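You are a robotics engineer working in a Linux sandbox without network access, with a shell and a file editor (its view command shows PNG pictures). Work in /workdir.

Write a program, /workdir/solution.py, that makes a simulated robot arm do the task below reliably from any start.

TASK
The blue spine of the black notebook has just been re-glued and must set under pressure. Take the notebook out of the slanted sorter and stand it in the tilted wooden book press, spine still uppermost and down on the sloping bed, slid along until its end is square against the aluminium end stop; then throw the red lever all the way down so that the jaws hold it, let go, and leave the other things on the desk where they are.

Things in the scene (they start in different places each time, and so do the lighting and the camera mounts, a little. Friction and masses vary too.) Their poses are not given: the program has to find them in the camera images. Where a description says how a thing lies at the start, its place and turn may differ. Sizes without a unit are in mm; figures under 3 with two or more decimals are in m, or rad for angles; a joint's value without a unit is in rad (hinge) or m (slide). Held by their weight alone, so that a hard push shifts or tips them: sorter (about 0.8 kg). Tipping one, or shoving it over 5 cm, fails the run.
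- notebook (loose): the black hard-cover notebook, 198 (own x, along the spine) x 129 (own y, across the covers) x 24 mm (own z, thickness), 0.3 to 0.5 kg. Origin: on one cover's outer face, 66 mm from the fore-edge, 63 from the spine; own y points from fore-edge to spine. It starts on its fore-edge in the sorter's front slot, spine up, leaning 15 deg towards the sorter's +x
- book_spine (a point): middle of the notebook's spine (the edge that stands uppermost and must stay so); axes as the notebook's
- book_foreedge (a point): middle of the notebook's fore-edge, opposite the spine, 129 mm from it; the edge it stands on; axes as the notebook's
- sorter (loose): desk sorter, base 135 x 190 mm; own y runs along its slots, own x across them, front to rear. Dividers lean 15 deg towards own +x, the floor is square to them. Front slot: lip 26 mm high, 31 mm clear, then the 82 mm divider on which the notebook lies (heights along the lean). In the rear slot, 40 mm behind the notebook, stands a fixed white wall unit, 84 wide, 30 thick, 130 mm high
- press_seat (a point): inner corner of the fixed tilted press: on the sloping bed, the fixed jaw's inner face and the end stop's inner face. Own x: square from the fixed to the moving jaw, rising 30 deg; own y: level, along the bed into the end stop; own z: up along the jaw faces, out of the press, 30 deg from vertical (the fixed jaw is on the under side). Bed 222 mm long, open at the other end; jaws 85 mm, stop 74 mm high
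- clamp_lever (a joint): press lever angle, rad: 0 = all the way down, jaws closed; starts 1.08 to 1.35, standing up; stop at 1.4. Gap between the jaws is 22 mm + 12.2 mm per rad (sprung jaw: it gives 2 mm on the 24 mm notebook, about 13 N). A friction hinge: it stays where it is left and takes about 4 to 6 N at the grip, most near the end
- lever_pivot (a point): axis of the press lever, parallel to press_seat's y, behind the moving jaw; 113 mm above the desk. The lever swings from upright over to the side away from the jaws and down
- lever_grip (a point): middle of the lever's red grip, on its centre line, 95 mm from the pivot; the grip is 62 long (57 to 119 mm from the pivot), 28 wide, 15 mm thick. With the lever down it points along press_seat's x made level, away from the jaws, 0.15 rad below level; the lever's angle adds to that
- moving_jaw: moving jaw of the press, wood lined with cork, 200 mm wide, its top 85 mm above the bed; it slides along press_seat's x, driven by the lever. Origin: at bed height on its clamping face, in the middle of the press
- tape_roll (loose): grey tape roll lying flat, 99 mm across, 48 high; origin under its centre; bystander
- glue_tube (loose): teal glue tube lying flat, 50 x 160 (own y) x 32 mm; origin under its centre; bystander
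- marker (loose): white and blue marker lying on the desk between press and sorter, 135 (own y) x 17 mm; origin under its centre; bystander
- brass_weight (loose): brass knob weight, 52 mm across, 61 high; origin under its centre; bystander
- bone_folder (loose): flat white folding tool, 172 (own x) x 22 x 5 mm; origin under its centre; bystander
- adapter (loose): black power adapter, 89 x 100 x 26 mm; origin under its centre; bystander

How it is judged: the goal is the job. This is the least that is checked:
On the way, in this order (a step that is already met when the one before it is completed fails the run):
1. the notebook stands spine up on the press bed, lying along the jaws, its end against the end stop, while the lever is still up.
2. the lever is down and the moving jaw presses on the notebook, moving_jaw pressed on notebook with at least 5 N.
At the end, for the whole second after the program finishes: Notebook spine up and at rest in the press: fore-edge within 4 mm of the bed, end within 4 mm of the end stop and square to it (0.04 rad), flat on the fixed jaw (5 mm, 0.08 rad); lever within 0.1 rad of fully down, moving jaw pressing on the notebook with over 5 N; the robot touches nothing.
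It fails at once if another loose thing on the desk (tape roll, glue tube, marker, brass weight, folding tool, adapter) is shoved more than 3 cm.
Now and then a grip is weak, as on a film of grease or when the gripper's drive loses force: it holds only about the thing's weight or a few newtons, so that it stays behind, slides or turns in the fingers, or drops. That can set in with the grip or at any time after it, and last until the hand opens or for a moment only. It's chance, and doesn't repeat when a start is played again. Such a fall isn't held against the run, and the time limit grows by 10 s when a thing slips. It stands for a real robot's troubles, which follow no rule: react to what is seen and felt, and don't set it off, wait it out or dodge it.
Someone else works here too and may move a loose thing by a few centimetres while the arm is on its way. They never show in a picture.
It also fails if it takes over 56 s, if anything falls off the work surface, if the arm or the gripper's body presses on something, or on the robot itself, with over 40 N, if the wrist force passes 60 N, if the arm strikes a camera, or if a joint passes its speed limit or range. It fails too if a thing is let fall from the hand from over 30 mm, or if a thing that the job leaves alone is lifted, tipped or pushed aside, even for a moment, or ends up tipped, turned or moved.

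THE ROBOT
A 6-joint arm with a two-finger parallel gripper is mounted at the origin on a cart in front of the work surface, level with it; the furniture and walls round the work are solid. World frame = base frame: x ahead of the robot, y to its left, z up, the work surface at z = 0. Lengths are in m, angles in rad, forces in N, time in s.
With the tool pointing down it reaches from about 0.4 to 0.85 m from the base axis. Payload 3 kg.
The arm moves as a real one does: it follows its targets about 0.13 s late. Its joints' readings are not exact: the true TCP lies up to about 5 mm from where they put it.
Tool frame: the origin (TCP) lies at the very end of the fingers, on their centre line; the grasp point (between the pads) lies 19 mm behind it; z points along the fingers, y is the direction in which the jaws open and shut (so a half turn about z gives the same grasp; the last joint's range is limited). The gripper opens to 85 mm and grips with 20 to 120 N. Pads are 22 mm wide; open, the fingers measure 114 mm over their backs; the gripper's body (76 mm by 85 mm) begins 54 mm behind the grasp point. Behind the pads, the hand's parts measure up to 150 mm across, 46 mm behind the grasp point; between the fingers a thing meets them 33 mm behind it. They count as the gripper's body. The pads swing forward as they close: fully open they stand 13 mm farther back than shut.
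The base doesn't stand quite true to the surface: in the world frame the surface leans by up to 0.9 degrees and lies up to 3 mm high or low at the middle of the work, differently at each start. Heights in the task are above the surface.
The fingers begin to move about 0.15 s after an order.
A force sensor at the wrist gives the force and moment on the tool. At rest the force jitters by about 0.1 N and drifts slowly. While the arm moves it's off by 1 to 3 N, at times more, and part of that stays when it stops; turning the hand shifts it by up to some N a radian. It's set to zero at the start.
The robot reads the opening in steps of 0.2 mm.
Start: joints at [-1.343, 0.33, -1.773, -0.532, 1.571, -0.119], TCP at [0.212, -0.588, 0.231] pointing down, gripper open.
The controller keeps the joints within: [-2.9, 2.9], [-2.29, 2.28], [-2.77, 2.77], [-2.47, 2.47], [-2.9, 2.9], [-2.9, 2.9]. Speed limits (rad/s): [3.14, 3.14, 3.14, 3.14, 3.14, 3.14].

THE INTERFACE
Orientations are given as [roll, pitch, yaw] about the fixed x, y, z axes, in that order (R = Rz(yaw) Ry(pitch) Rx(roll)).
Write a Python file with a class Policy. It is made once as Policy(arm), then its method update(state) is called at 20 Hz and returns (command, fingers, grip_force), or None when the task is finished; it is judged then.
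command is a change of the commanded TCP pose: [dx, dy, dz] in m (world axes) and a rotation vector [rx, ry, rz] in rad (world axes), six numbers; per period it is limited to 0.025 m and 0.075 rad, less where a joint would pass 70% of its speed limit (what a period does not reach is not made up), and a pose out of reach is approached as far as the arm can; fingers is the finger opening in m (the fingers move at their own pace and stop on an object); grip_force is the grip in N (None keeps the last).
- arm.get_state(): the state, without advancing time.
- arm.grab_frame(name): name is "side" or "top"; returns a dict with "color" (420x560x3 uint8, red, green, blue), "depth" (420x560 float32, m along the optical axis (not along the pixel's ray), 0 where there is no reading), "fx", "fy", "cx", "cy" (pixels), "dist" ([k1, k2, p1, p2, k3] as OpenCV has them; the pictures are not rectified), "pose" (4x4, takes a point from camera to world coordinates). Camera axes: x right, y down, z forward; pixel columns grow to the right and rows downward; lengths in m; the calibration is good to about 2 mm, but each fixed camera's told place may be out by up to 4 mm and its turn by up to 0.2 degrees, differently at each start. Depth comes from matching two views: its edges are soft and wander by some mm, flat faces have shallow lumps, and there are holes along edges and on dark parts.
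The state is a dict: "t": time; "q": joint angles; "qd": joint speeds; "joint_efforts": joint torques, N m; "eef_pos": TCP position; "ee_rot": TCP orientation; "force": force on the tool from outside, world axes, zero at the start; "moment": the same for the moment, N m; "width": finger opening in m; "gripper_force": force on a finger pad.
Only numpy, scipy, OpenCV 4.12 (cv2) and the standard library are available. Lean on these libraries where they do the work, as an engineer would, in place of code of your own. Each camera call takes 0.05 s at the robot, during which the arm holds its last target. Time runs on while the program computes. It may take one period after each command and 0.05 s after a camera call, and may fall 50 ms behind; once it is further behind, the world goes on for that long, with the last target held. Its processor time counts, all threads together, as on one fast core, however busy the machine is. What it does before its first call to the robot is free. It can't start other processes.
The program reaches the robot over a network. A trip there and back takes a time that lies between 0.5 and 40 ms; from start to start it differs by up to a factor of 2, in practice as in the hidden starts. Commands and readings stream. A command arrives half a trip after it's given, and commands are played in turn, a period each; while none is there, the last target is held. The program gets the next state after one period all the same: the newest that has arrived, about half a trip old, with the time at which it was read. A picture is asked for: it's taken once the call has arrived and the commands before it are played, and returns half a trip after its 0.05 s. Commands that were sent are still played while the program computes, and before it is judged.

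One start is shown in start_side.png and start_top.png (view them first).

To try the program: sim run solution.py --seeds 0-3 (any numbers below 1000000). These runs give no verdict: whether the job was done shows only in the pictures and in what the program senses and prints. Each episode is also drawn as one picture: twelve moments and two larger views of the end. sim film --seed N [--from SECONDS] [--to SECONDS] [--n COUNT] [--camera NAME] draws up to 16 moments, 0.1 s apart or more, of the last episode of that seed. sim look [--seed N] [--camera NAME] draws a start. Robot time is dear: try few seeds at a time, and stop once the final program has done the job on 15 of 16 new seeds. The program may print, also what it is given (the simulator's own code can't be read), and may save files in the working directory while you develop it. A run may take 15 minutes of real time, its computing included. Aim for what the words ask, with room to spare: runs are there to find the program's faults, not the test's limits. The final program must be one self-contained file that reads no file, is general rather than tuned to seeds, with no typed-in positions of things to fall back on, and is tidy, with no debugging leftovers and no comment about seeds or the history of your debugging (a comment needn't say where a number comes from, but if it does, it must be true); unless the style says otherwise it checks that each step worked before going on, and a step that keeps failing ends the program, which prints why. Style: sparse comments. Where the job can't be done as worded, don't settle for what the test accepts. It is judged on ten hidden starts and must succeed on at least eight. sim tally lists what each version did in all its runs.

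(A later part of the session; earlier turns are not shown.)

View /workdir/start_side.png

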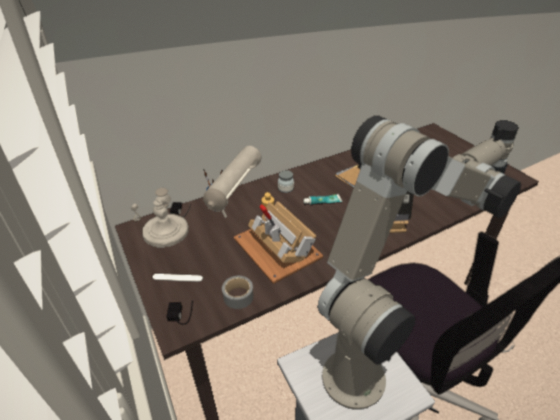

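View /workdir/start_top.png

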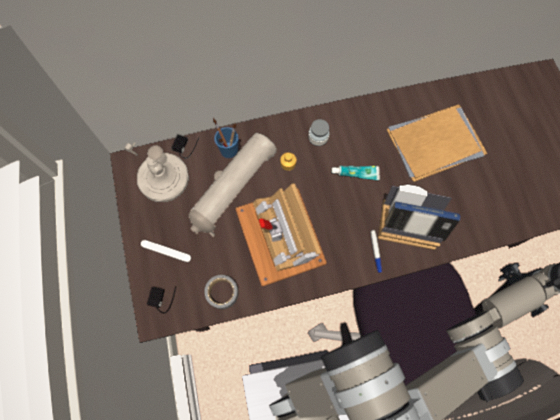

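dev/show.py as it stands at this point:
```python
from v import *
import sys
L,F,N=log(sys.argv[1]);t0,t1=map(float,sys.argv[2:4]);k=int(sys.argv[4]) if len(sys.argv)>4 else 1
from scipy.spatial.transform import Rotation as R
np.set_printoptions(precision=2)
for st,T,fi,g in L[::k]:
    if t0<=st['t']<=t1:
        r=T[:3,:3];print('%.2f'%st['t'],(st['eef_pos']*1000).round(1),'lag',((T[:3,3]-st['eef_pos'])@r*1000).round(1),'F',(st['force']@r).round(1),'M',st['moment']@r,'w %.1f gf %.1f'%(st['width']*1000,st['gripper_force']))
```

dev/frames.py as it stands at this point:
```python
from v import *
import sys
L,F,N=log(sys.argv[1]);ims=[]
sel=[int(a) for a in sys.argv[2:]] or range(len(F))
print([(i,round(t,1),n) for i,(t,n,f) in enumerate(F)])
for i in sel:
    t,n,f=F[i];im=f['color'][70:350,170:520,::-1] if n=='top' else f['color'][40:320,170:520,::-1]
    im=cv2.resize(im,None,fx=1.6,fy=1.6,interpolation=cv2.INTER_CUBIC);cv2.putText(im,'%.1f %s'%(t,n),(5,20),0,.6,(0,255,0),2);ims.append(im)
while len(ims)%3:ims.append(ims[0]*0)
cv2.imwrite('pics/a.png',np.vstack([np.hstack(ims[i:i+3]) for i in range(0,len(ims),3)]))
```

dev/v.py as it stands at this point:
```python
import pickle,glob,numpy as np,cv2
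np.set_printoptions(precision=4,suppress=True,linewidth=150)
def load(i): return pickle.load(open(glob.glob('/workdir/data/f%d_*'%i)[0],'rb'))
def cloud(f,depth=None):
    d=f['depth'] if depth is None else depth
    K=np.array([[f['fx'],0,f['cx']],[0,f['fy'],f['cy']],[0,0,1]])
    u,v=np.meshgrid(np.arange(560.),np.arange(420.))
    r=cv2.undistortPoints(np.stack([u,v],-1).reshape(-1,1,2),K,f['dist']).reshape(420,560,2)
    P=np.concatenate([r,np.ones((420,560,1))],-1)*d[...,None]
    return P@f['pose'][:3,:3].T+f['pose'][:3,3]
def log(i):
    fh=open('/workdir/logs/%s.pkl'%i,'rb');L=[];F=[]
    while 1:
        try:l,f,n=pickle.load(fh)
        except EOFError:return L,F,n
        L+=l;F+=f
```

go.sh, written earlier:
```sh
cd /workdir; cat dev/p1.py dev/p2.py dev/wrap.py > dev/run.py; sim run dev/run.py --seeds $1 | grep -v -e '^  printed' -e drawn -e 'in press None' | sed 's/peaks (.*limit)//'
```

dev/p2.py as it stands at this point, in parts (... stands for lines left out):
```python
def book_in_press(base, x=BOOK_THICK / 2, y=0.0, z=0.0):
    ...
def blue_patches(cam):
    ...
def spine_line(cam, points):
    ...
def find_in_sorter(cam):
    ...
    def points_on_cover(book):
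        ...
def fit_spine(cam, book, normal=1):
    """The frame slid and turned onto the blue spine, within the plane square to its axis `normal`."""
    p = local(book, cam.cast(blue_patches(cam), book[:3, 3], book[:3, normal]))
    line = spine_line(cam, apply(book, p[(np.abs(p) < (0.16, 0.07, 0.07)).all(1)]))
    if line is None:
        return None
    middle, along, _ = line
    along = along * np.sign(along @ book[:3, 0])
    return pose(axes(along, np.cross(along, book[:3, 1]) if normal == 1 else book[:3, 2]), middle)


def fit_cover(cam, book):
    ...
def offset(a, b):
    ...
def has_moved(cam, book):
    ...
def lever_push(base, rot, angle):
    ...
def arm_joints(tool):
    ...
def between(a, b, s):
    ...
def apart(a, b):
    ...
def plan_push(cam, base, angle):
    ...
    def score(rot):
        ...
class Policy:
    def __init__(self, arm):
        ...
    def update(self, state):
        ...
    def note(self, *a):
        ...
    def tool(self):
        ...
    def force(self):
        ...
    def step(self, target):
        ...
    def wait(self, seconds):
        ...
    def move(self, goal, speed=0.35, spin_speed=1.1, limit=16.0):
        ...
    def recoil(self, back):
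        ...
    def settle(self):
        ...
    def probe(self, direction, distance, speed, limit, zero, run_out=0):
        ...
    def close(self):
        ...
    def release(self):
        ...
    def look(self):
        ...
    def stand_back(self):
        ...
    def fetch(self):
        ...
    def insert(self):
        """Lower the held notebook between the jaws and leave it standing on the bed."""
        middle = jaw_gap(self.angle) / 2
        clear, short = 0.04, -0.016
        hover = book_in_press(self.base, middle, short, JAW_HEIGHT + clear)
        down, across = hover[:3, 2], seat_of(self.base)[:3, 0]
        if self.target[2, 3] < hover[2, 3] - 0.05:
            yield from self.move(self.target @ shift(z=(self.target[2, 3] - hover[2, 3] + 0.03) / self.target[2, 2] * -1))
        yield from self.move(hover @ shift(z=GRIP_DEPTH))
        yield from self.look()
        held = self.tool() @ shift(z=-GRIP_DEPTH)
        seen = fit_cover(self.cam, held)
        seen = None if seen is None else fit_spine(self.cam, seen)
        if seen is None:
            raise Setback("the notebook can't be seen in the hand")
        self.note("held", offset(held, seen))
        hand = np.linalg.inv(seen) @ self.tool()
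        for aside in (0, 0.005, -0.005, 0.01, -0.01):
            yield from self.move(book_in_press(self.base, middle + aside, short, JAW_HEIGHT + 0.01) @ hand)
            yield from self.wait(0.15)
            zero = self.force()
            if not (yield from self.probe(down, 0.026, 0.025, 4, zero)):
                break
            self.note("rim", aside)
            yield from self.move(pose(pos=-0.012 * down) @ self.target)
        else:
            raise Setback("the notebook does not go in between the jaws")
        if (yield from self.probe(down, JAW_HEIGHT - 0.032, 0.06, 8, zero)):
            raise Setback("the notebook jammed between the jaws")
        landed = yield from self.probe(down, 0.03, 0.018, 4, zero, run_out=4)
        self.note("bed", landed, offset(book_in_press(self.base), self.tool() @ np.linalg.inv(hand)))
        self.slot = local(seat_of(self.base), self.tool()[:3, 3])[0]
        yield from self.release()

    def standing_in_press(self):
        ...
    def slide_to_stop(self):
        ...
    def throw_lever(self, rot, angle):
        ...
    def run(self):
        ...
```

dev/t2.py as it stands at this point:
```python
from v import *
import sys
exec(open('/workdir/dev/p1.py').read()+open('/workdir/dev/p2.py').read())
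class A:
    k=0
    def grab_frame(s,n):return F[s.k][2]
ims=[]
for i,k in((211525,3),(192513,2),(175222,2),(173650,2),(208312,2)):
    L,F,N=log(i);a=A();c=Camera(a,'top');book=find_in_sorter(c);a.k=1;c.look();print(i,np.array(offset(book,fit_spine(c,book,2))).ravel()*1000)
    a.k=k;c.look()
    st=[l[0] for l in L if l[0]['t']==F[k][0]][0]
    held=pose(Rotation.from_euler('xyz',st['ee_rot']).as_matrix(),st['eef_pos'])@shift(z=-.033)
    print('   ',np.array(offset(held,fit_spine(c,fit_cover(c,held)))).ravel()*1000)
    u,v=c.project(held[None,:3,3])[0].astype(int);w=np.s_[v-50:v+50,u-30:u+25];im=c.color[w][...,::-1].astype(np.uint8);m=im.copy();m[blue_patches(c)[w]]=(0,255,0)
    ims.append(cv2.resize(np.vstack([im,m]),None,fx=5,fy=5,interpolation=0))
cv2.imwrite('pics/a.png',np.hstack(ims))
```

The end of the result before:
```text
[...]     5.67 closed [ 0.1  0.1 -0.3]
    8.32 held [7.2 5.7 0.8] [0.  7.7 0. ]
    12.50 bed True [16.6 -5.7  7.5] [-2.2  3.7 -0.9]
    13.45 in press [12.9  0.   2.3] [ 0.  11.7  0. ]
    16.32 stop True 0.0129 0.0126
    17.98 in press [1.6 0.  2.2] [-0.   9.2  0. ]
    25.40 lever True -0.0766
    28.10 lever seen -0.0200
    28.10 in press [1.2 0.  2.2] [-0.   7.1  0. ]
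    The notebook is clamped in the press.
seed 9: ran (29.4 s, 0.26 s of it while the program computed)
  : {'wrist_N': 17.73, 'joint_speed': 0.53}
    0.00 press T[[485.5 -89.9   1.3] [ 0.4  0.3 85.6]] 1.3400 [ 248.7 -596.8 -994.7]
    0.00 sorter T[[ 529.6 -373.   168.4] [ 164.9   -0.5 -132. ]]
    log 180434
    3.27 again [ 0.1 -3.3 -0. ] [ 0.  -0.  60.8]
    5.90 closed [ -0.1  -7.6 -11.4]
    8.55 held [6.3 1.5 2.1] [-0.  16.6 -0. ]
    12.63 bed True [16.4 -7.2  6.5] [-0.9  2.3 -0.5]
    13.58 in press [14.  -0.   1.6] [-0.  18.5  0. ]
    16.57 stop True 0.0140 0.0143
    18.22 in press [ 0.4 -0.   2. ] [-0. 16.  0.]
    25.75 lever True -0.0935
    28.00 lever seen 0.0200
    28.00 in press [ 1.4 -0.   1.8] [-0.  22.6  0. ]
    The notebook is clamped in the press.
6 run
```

```bash
cd /workdir; python3 - <<'E'
s=open('dev/p2.py').read()
s=s.replace('''    p = local(book, cam.cast(blue_patches(cam), book[:3, 3], book[:3, normal]))
    line = spine_line(cam, apply(book, p[(np.abs(p) < (0.16, 0.07, 0.07)).all(1)]))
''','''    blue = blue_patches(cam)
    points = cam.cast(blue, book[:3, 3], book[:3, normal])
    # Depth is soft at edges, so a pixel lies behind the spine only if all its neighbours do.
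    highest = cv2.dilate(np.where(cam.valid, cam.points[..., 2], -1), np.ones((3, 3)))[blue]
    behind = (highest > -1) & (highest < points[:, 2] - 0.05)
    line = spine_line(cam, points[~behind & (np.abs(local(book, points)) < (0.16, 0.07, 0.07)).all(1)])
''').replace("probe(down, 0.03, 0.018","probe(down, 0.035, 0.018")
open('dev/p2.py','w').write(s)
E
sed -i 's/((211525,3),(192513,2),(175222,2),(173650,2),(208312,2))/((211525,3),(193673,2),(175222,2),(173650,2),(180434,2))/;s/v-50:v+50/v-45:v+65/' dev/t2.py; python3 dev/t2.py; bash dev/go.sh 10-17
```

View /workdir/pics/a.png

```text
211525 [-0.872 -0.863 -0.     0.    -0.    -3.797]
    [ 3.2871 -0.7529 -5.0195 -0.      2.9664 -0.    ]
193673 [ 0.6536  3.6983  0.     -0.      0.     67.8993]
    [ 5.9872  2.4324 -1.3332  0.     10.4135  0.    ]
175222 [-1.4375  1.91    0.      0.      0.     39.2585]
    [ 5.7743  0.0848  0.0928  0.      3.7202 -0.    ]
173650 [-0.2598  1.2359  0.     -0.      0.     21.6035]
    [7.3844 4.2589 0.868  0.     1.1275 0.    ]
180434 [-0.0894  3.2552 -0.     -0.      0.     60.8407]
    [ 6.2889  1.4759  2.1954 -0.     17.2995 -0.    ]
seed 10: ran (29.36 s, 0.29 s of it while the program computed)
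  : {'wrist_N': 14.57, 'joint_speed': 0.52}
    0.00 press T[[452.  -75.5   0.8] [ 0.6 -0.4 79.9]] 1.2400 [ 248.9 -597.3 -995.5]
    0.00 sorter T[[ 512.8 -432.2  163.1] [ 164.3    0.2 -120.2]]
    log 196805
    3.55 again [ 0.2 -1.1 -0. ] [-0.   0.  22.8]
    6.17 closed [-0.1  0.4 -1.6]
    9.22 held [ 8.7  3.2 -1.3] [ 0.   7.8 -0. ]
    13.24 bed True [16.6 -6.6  6. ] [-1.1  3.2 -0.7]
    14.19 in press [14.8 -0.   1.7] [-0.   0.1 -0. ]
    17.06 stop True 0.0148 0.0140
    18.71 in press [2.  0.  2.4] [-0.  13.1  0. ]
    25.68 lever True -0.0585
    27.98 lever seen -0.0100
    27.98 in press [ 2.  -0.   0.8] [-0.  10.9  0. ]
    The notebook is clamped in the press.
seed 11: ran (29.56 s, 0.28 s of it while the program computed)
  : {'wrist_N': 14.92, 'joint_speed': 0.53}
    0.00 press T[[465.9 -83.3  -0.1] [-0.2  0.3 85.5]] 1.3200 [  250.2  -700.4 -1000.6]
    0.00 sorter T[[ 547.  -418.   168.1] [ 165.3   -0.1 -141.9]]
    log 163986
    3.09 again [ 1.  -1.5 -0. ] [ 0.  -0.  38.7]
    5.72 closed [-0.1  1.4  0.9]
    8.12 held [ 6.3  2.7 -0.1] [ 0.  17.6 -0. ]
    12.08 bed True [16.3 -6.8  5.1] [-0.9  3.  -0.2]
    13.03 in press [12.8 -0.   0.7] [ 0.  34.9 -0. ]
    16.06 stop True 0.0128 0.0143
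    17.71 in press [-3.3 -0.  -3.8] [ 0. 16. -0.]
    25.62 lever True -0.1126
    28.18 lever seen -0.0500
    28.18 in press [-2.6 -0.  -3.7] [ 0.  23.3 -0. ]
    The notebook is clamped in the press.
seed 12: ran (35.78 s, 0.28 s of it while the program computed)
  : {'wrist_N': 17.65, 'joint_speed': 0.53}
    0.00 press T[[437.1  -8.4  -3. ] [-0.8  0.2 80.5]] 1.1300 [  251.9  -604.7 -1007.8]
    0.00 sorter T[[ 537.  -373.2  166.6] [ 165.7    0.4 -145.5]]
    log 161787
    3.05 again [ 1.8 -2.2 -0. ] [-0.   0.  47.5]
    5.68 closed [-0.3  0.9 -0.8]
    8.18 held [6.9 2.7 2.5] [ 0.  24.6 -0. ]
    12.32 bed True [16.5 -5.8  7.6] [-0.5  3.3 -0.1]
    13.27 in press [14.4 -0.   2.8] [ 0.  22.7 -0. ]
    Trying again: the hand bumped into something
    14.24 setback
    15.49 held [7.5 4.5 6.5] [ 0.  25.7  0. ]
    19.68 bed True [16.7 -5.8  9.2] [-1.2  3.8 -0.5]
    20.62 in press [14.3 -0.   3.1] [ 0. 18. -0.]
    23.51 stop True 0.0143 0.0131
    25.16 in press [ 1.2 -0.   3.3] [-0. 14.  0.]
    31.98 lever True -0.0555
    34.38 lever seen 0.0200
    34.38 in press [ 1.6 -0.   3.4] [ 0. 23.  0.]
    The notebook is clamped in the press.
seed 13: ran (28.24 s, 0.29 s of it while the program computed)
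  : {'wrist_N': 17.6, 'joint_speed': 0.5}
    0.00 press T[[477.4 -85.9   2. ] [ 0.4 -0.2 96.6]] 1.3300 [ 249.7 -299.7 -999. ]
    0.00 sorter T[[ 499.6 -375.8  166.9] [ 164.5   -0.  -117.6]]
    log 205813
    3.60 again [-0.1  0.7 -0. ] [ 0.  -0.  -6.4]
    6.22 closed [-0.2  0.9 -0.5]
    8.92 held [ 7.9  2.7 -0.6] [ 0. 18.  0.]
    12.88 bed True [16.2 -6.9  5.2] [-1.   2.6 -0.3]
    13.83 in press [15.3 -0.   1.5] [-0. 28. -0.]
    16.60 stop True 0.0153 0.0138
    18.25 in press [ 0.5 -0.   1.3] [-0.  17.4 -0. ]
    25.07 lever True -0.0855
    26.87 lever seen -0.0100
    26.87 in press [19.2 -0.  56.8] [ -0.  828.7   0. ]
    Stopped: the notebook has shifted in the press
seed 14: ran (29.81 s, 0.25 s of it while the program computed)
  : {'wrist_N': 14.59, 'joint_speed': 0.53}
    0.00 press T[[487.9 -58.5   0.2] [-0.5  0.3 80.7]] 1.2200 [  251.2  -703.5 -1005. ]
    0.00 sorter T[[ 533.3 -409.8  168.7] [ 165.6   -0.  -126.6]]
    log 160514
    3.37 again [-0.7 -3.6 -0. ] [ 0.   0.  64.8]
    5.99 closed [ 0.9  2.  -0.8]
    8.89 held [ 2.7 -0.5  4.1] [ 0.  19.8  0. ]
    13.07 bed True [16.5 -6.4  8.5] [-0.9  3.2 -0.5]
    14.02 in press [12.1  0.   2.9] [-0. -5. -0.]
    16.90 stop True 0.0121 0.0116
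    18.55 in press [2.5 0.  3.1] [-0.  -5.8 -0. ]
    26.02 lever True -0.0976
    28.43 lever seen 0.0000
    28.43 in press [2.3 0.  2.2] [-0.  19.7 -0. ]
    The notebook is clamped in the press.
seed 15: ran (29.25 s, 0.25 s of it while the program computed)
  : {'wrist_N': 16.1, 'joint_speed': 0.52}
    0.00 press T[[438.7   7.9  -0.6] [ 0.  -0.8 77.1]] 1.2500 [  402.1  -603.1 -1005.2]
    0.00 sorter T[[ 578.2 -391.4  160.5] [ 164.6    0.6 -133.6]]
    log 168698
    3.22 again [ 0.1 -3.8  0. ] [ 0.  0. 65.]
    5.85 closed [-0.   0.8 -0.4]
    8.65 held [ 6.5 -1.   0.9] [ 0.  21.1  0. ]
    12.68 bed True [16.4 -6.6  6. ] [-0.3  2.6 -0.2]
    13.63 in press [14.4 -0.   3.4] [ 0.  22.1  0. ]
    16.37 stop True 0.0144 0.0120
    18.02 in press [ 0.6 -0.   5.2] [ 0.  -4.1  0. ]
    25.50 lever True -0.1016
    27.85 lever seen 0.0100
    27.85 in press [ 2.6 -0.   4.4] [ 0. 32.  0.]
    The notebook is clamped in the press.
seed 16: ran (28.87 s, 0.27 s of it while the program computed)
  : {'wrist_N': 16.6, 'joint_speed': 0.52}
    0.00 press T[[ 496.9 -102.8    2.8] [ 0.1  0.6 85.6]] 1.1500 [ 249.2 -598.  -996.7]
    0.00 sorter T[[ 538.6 -417.4  171.7] [ 165.2   -0.5 -122.9]]
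    log 172123
    3.42 again [ 0.8 -2.5 -0. ] [ 0.   0.  51.6]
    6.04 closed [ 0.4  2.2 -0.5]
    8.89 held [ 9.5  5.2 -1.4] [ 0. 20.  0.]
    12.92 bed True [16.4 -6.   5.3] [-1.   2.5 -0.6]
    13.87 in press [13.9 -0.  -0. ] [0.  9.7 0. ]
    16.78 stop True 0.0139 0.0141
    18.43 in press [-1.2  0.   3. ] [-0.  -8.8  0. ]
    25.25 lever True -0.0616
    27.50 lever seen 0.0000
    27.50 in press [0.4 0.  1.9] [ 0.  15.6  0. ]
    The notebook is clamped in the press.
seed 17: ran (37.09 s, 0.3 s of it while the program computed)
  : {'wrist_N': 14.7, 'joint_speed': 0.51}
    0.00 press T[[486.6 -76.6  -1.3] [-0.2 -0.6 97.5]] 1.2200 [  251.3  -703.7 -1005.3]
    0.00 sorter T[[ 499.1 -451.6  160.5] [ 164.7    0.6 -130.7]]
    log 187233
    3.37 again [-0.3 -1.3 -0. ] [ 0.  -0.  28.8]
    6.00 closed [ 0.   1.8 -0.7]
    8.75 held [ 3.8  1.5 -1.4] [-0.   6.4 -0. ]
    12.72 bed True [16.2 -6.1  4.7] [-1.4  3.1 -0.1]
    13.68 in press [13.7 -0.   2.2] [-0.   0.2  0. ]
    Trying again: the hand bumped into something
    14.66 setback
    15.91 held [3.5 4.  3.5] [-0.   1.1 -0. ]
    20.04 bed True [16.3 -6.2  7.3] [-1.4  3.4  0.1]
    20.99 in press [13.3 -0.   2.7] [-0.  -0.9  0. ]
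    24.18 stop True 0.0133 0.0164
    25.82 in press [0.9 0.  2.3] [-0.  -2.7 -0. ]
    33.11 lever True -0.0576
    35.71 lever seen 0.0000
    35.71 in press [ 0.1 -0.   3.1] [-0.   5.7  0. ]
    The notebook is clamped in the press.
8 run
```

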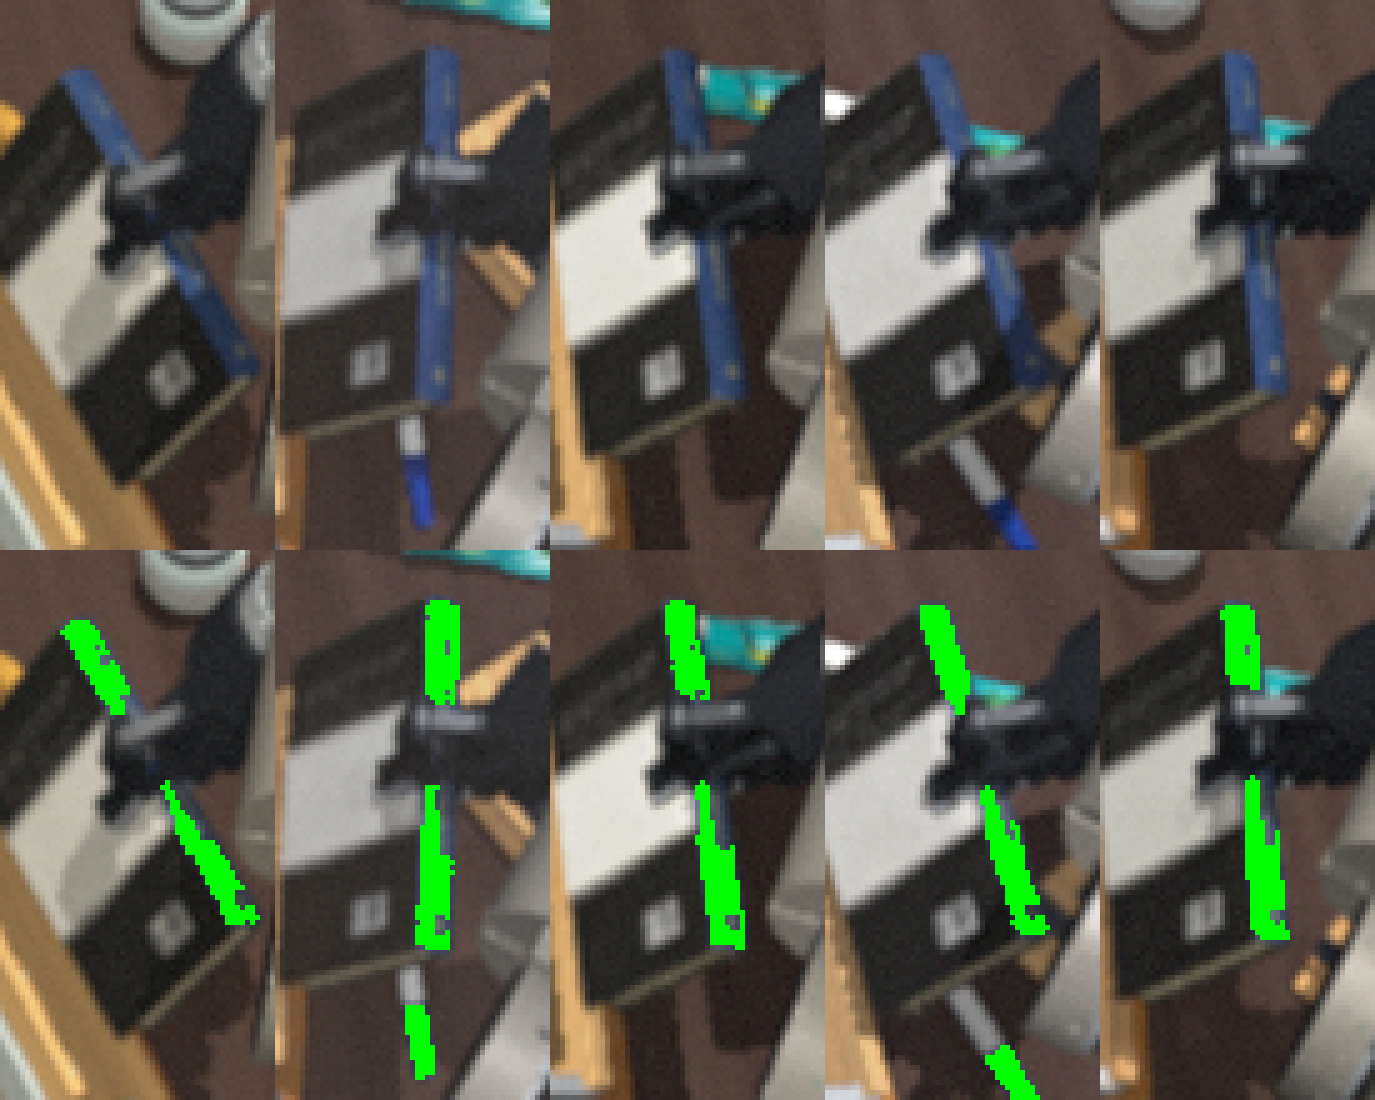

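```bash
cd /workdir; python3 dev/show.py 161787 13.5 14.7; python3 dev/frames.py 205813; cat > dev/gf.py <<'E'
from v import *
import os
for f in sorted(os.listdir('logs')):
    L,F,N=log(f[:-4]);bad=[(round(l[0]['t'],2),round(l[0]['gripper_force'])) for k,l in enumerate(L) if k>8 and all(m[2]==0 and m[3]==l[3] for m in L[k-6:k]) and l[0]['width']>.015 and l[0]['gripper_force']<.7*l[3]]
    if bad:print(f,bad)
E
python3 dev/gf.py
```

View /workdir/pics/a.png

```text
13.54 [536.7 -52.3 127.6] lag [0.  1.2 0.1] F [ 0.3  3.6 -2.6] M [-1.13  0.03  0.06] w 45.6 gf 2.1
13.59 [536.8 -52.6 127.8] lag [-0.2  1.   0.4] F [ 0.4  0.8 -0.6] M [-0.5  -0.01  0.03] w 39.0 gf 0.4
13.64 [536.8 -52.9 127.8] lag [-0.2  0.8  0.5] F [ 0.5  1.3 -1.1] M [-0.57 -0.01  0.03] w 36.5 gf 0.6
13.69 [536.8 -53.1 127.8] lag [-0.2  0.6  0.6] F [ 0.5  1.3 -1.4] M [-0.56  0.01  0.02] w 34.6 gf 0.6
13.74 [536.8 -53.2 127.8] lag [-0.2  0.5  0.7] F [ 0.4  1.3 -1.2] M [-0.56  0.    0.02] w 32.5 gf 0.6
13.79 [536.8 -53.3 127.8] lag [-0.2  0.4  0.8] F [ 0.4  1.4 -1. ] M [-0.56 -0.    0.03] w 30.6 gf 0.6
13.84 [536.6 -53.2 127.6] lag [-0.   0.4  0.5] F [ 0.5  0.8 -0.7] M [-0.54  0.02  0.03] w 28.5 gf 0.5
13.89 [536.5 -53.1 127.6] lag [0.  0.4 0.5] F [ 0.4 -1.4 -1.9] M [-0.3   0.02  0.03] w 26.5 gf 2.8
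13.94 [536.4 -53.4 127.5] lag [0.1 0.1 0.5] F [ 0.9  4.3 -5.8] M [-1.52  0.11  0.05] w 25.2 gf 21.1
13.99 [536.4 -53.7 127.4] lag [ 0.1 -0.1  0.6] F [ 0.7  4.9 -2.2] M [-1.47  0.06  0.04] w 25.0 gf 21.0
14.04 [536.4 -53.7 127.4] lag [ 0.1 -0.2  0.6] F [ 0.7  4.6 -1.2] M [-1.43  0.04  0.04] w 25.0 gf 21.0
14.09 [536.4 -53.7 127.4] lag [ 0.1 -0.2  0.6] F [ 0.4  4.6 -1.2] M [-1.41  0.03  0.04] w 25.0 gf 21.0
14.14 [536.4 -53.7 127.4] lag [ 0.1 -0.2 -0.4] F [ 0.8  4.8 -1.3] M [-1.42  0.03  0.04] w 25.0 gf 21.0
14.19 [536.3 -54.1 127.4] lag [-0. -0.  4.] F [ -3.6   9.7 -22.8] M [-3.07 -0.7   0.15] w 22.9 gf 76.3
14.24 [536.4 -54.4 127.6] lag [-0.2 -0.1  3.1] F [-0.2  5.4 -1.7] M [-1.54 -0.24  0.07] w 22.5 gf 77.7
14.29 [536.4 -54.3 127.6] lag [-0.1 -0.1 -0.6] F [ 2.3  4.1 -2.5] M [-1.27  0.23  0.03] w 22.5 gf 77.9
14.34 [536.4 -54.3 127.6] lag [-0.1 -0.1 -6.6] F [ 2.   3.9 -2.5] M [-1.26  0.24  0.03] w 22.5 gf 77.9
14.39 [536.4 -54.4 127.6] lag [ -0.1  -0.1 -14.6] F [ 2.1  4.2 -2.3] M [-1.26  0.24  0.03] w 22.5 gf 77.9
14.44 [536.3 -54.5 128. ] lag [ -0.1  -0.  -23.9] F [1.1 3.3 6.2] M [-0.98 -0.01  0.03] w 22.5 gf 78.0
14.49 [535.6 -55.6 130.1] lag [  0.5  -0.  -32.7] F [0.1 2.6 5.9] M [-0.89 -0.04  0.03] w 22.5 gf 78.0
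14.54 [534.9 -57.9 134.4] lag [  0.8   0.  -39.8] F [0.5 2.7 6.3] M [-0.9  -0.06  0.04] w 22.5 gf 78.0
14.59 [534.6 -61.4 141. ] lag [  0.7   0.3 -45. ] F [0.8 2.6 5.5] M [-0.9  -0.03  0.03] w 22.5 gf 78.0
14.64 [534.1 -66.  149.1] lag [  0.5   0.3 -48.3] F [0.4 2.1 5.6] M [-0.89 -0.02  0.04] w 22.5 gf 78.0
14.69 [533.5 -71.3 158.3] lag [  0.3   0.2 -49.7] F [0.2 2.4 5.8] M [-0.9  -0.02  0.03] w 22.5 gf 78.0
[(0, 0.0, 'top'), (1, 3.6, 'top'), (2, 8.9, 'top'), (3, 13.8, 'top'), (4, 18.2, 'top'), (5, 26.9, 'top')]
160514.pkl [(18.93, 0), (18.98, 0), (19.02, 0)]
161787.pkl [(25.53, 0), (25.58, 0), (25.63, 0)]
163986.pkl [(18.07, 0), (18.12, 0)]
168698.pkl [(18.4, 0), (18.45, 0), (18.5, 0)]
170368.pkl [(18.53, 0), (18.58, 0)]
172123.pkl [(18.8, 0), (18.85, 0)]
173650.pkl [(5.1, 0), (5.15, 0), (12.97, 1), (17.2, 0), (17.25, 0), (17.3, 0)]
175222.pkl [(18.02, 0), (18.07, 0), (18.12, 0)]
176166.pkl [(18.35, 0), (18.4, 0), (18.45, 0)]
180434.pkl [(18.6, 0), (18.65, 0), (18.7, 0)]
186583.pkl [(10.14, 40), (10.19, 28), (18.96, 0), (19.01, 0), (19.06, 0)]
187233.pkl [(26.21, 0), (26.26, 0), (26.31, 0)]
192513.pkl [(5.62, 0), (5.67, 0), (5.72, 0), (14.13, 1), (18.77, 0), (18.82, 0), (18.87, 0)]
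193673.pkl [(18.56, 0), (18.61, 0), (18.66, 0)]
196805.pkl [(19.08, 0), (19.13, 0)]
205813.pkl [(18.62, 0), (18.67, 0)]
208312.pkl [(5.04, 0), (5.09, 0), (5.14, 4), (13.31, 1), (17.79, 0), (17.84, 0), (17.89, 0)]
211525.pkl [(4.79, 0), (4.84, 0), (15.05, 38), (18.9, 0)]
```

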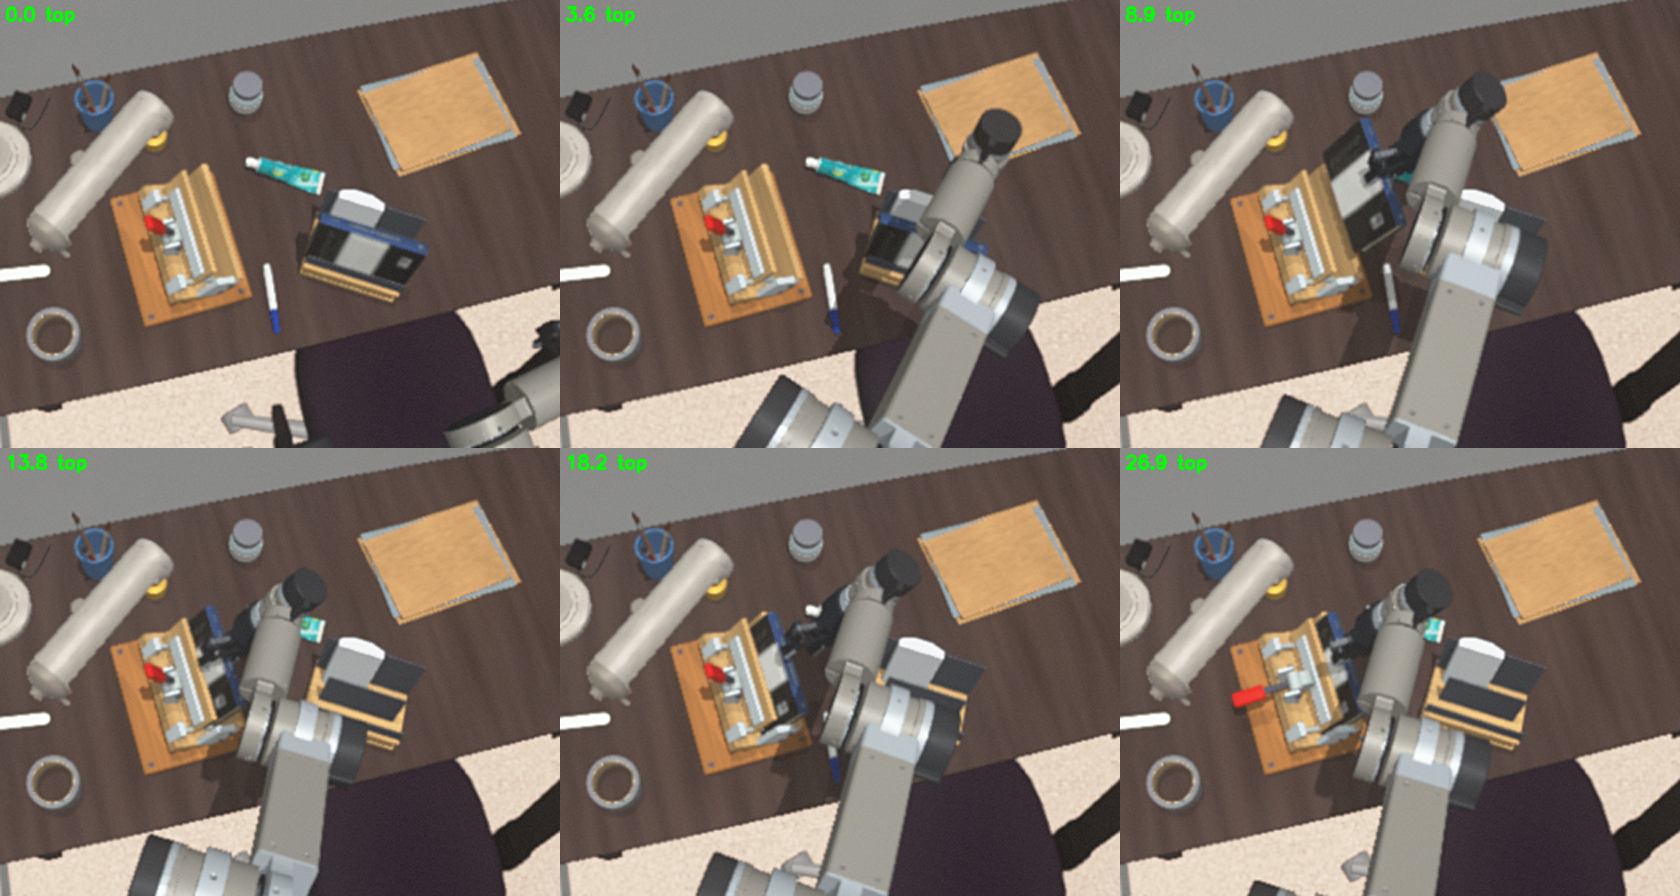

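```bash
cd /workdir; python3 dev/show.py 186583 9.9 10.6; cat > dev/t4.py <<'E'
from v import *
exec(open('/workdir/dev/p1.py').read()+open('/workdir/dev/p2.py').read())
class A:
    k=0
    def grab_frame(s,n):return F[s.k][2]
L,F,N=log(205813);a=A();c=Camera(a,'top');b,_=find_press(c);a.k=5;c.look();h=book_in_press(b)
m=blue_patches(c);lab,n=ndimage.label(m)
for k in range(1,n+1):
    p=local(h,c.cast(lab==k,h[:3,3],h[:3,1]));print(len(p),p.min(0),p.max(0),np.median(c.color[lab==k],0),np.median(c.points[lab==k][:,2]),c.valid[lab==k].mean())
u,v=c.project(h[None,:3,3])[0].astype(int);w=np.s_[v-50:v+70,u-40:u+45];im=c.color[w][...,::-1].astype(np.uint8);m=im.copy();m[blue_patches(c)[w]]=(0,255,0)
cv2.imwrite('pics/a.png',cv2.resize(np.hstack([im,m]),None,fx=6,fy=6,interpolation=0))
E
python3 dev/t4.py
```

View /workdir/pics/a.png

```text
9.94 [545.7 -92.6 210.7] lag [-0.1  0.4  6.3] F [-1.3  1.4  1.8] M [-0.71 -0.03 -0.01] w 22.5 gf 78.3
9.99 [545.7 -92.  209.5] lag [-0.1  0.3  6.2] F [-1.1  1.3  2.2] M [-0.7  -0.04 -0.01] w 22.5 gf 78.3
10.04 [545.7 -91.5 208.3] lag [0.  0.2 6.2] F [-1.4  1.3  2.3] M [-0.7  -0.04 -0.  ] w 22.5 gf 78.3
10.09 [545.8 -90.8 207.2] lag [0.  0.2 6.1] F [-1.2  1.6  2.1] M [-0.7  -0.04 -0.  ] w 22.5 gf 78.3
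10.14 [545.9 -90.2 205.9] lag [0.1 0.1 6. ] F [-1.6  1.4  2.1] M [-0.7  -0.05 -0.01] w 23.1 gf 40.3
10.19 [545.9 -89.7 204.8] lag [ 0.1 -0.   5.9] F [-1.5  1.5  1.6] M [-0.71 -0.03 -0.  ] w 23.3 gf 28.0
10.24 [546.  -89.  203.7] lag [ 0.1 -0.   5.9] F [-1.6  1.3  2.8] M [-0.69 -0.12 -0.  ] w 22.3 gf 78.3
10.29 [546.2 -88.2 202.7] lag [0.  0.1 5.8] F [-1.5  1.   2.5] M [-0.7  -0.04  0.  ] w 22.3 gf 78.3
10.34 [546.3 -87.6 201.6] lag [0.  0.2 5.8] F [-1.7  1.5  2.1] M [-0.72 -0.04 -0.  ] w 22.3 gf 78.3
10.39 [546.4 -87.  200.5] lag [0.  0.1 5.8] F [-1.6  1.6  1.7] M [-0.71 -0.04 -0.01] w 22.3 gf 78.3
10.44 [546.5 -86.4 199.4] lag [0.  0.1 5.8] F [-1.4  1.5  2.1] M [-0.71 -0.04 -0.  ] w 22.3 gf 78.3
10.49 [546.5 -85.8 198.4] lag [0.  0.1 5.8] F [-1.3  1.5  2.1] M [-0.71 -0.04 -0.01] w 22.3 gf 78.3
10.54 [546.6 -85.1 197.3] lag [0.  0.1 5.8] F [-1.5  1.4  1.5] M [-0.71 -0.03 -0.01] w 22.3 gf 78.3
10.59 [546.7 -84.5 196.2] lag [0.  0.1 5.8] F [-1.2  1.1  2. ] M [-0.71 -0.03 -0.  ] w 22.3 gf 78.3
401 [ 0.3603 -0.      0.2547] [0.5069 0.     0.4273] [ 65.  87. 113.] 0.06757188 0.8553615960099751
91 [ 0.045  -0.     -0.0127] [0.0979 0.     0.0124] [ 70.  87. 125.] 0.15629363 0.967032967032967
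```

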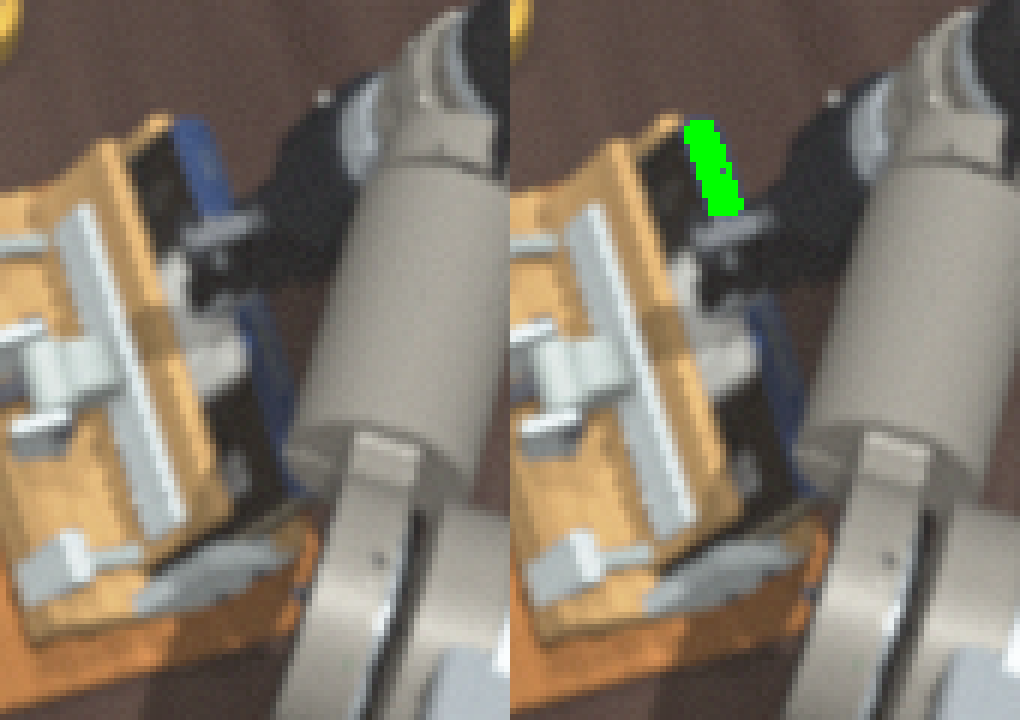

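```bash
cd /workdir; cat > dev/t5.py <<'E'
from v import *
import os
exec(open('/workdir/dev/p1.py').read()+open('/workdir/dev/p2.py').read())
class A:
    k=0
    def grab_frame(s,n):return F[s.k][2]
ims=[]
for f in sorted(os.listdir('logs')):
    L,F,N=log(f[:-4]);a=A();c=Camera(a,'top');b,_=find_press(c)
    desk=np.median(c.color[c.valid&(abs(c.height())<.005)],0)
    a.k=[k for k in range(len(F)) if F[k][1]=='top'][3];c.look();h=book_in_press(b)
    u,v=c.project(h[None,:3,3])[0].astype(int);w=np.s_[v-45:v+45,u-22:u+38];im=c.color[w]
    r,g,bb=cv2.split(cv2.GaussianBlur(im,(0,0),.7));q=(2*bb+8)/(r+g+8)
    print(f,desk,(desk/desk.mean()))
    m=np.zeros(im.shape,np.uint8)
    for t,col in((1.12,(90,0,0)),(1.2,(0,0,255)),(1.28,(0,255,255)),(1.36,(0,255,0))):m[(q>t)&(bb>1.1*g)]=col
    ims.append(cv2.resize(np.vstack([im[...,::-1].astype(np.uint8),m]),None,fx=3,fy=3,interpolation=0))
cv2.imwrite('pics/a.png',np.vstack([np.hstack(ims[:9]),np.hstack(ims[9:18])]))
E
python3 dev/t5.py
```

View /workdir/pics/a.png

```text
160514.pkl [88. 69. 62.] [1.2055 0.9452 0.8493]
161787.pkl [87. 69. 64.] [1.1864 0.9409 0.8727]
163986.pkl [84. 66. 61.] [1.1943 0.9384 0.8673]
168698.pkl [97. 77. 69.] [1.1975 0.9506 0.8519]
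170368.pkl [95. 73. 64.] [1.2284 0.944  0.8276]
172123.pkl [88. 70. 62.] [1.2    0.9545 0.8455]
173650.pkl [88. 69. 65.] [1.1892 0.9324 0.8784]
175222.pkl [79. 62. 56.] [1.203  0.9442 0.8528]
176166.pkl [95. 71. 62.] [1.25   0.9342 0.8158]
180434.pkl [87. 68. 61.] [1.2083 0.9444 0.8472]
186583.pkl [89. 69. 64.] [1.2027 0.9324 0.8649]
187233.pkl [89. 68. 59.] [1.2361 0.9444 0.8194]
192513.pkl [85. 67. 61.] [1.1972 0.9437 0.8592]
193673.pkl [89. 71. 66.] [1.1814 0.9425 0.8761]
196805.pkl [89. 70. 64.] [1.1973 0.9417 0.861 ]
205813.pkl [89. 73. 67.] [1.1659 0.9563 0.8777]
208312.pkl [93. 73. 66.] [1.2026 0.944  0.8534]
211525.pkl [88. 68. 60.] [1.2222 0.9444 0.8333]
```

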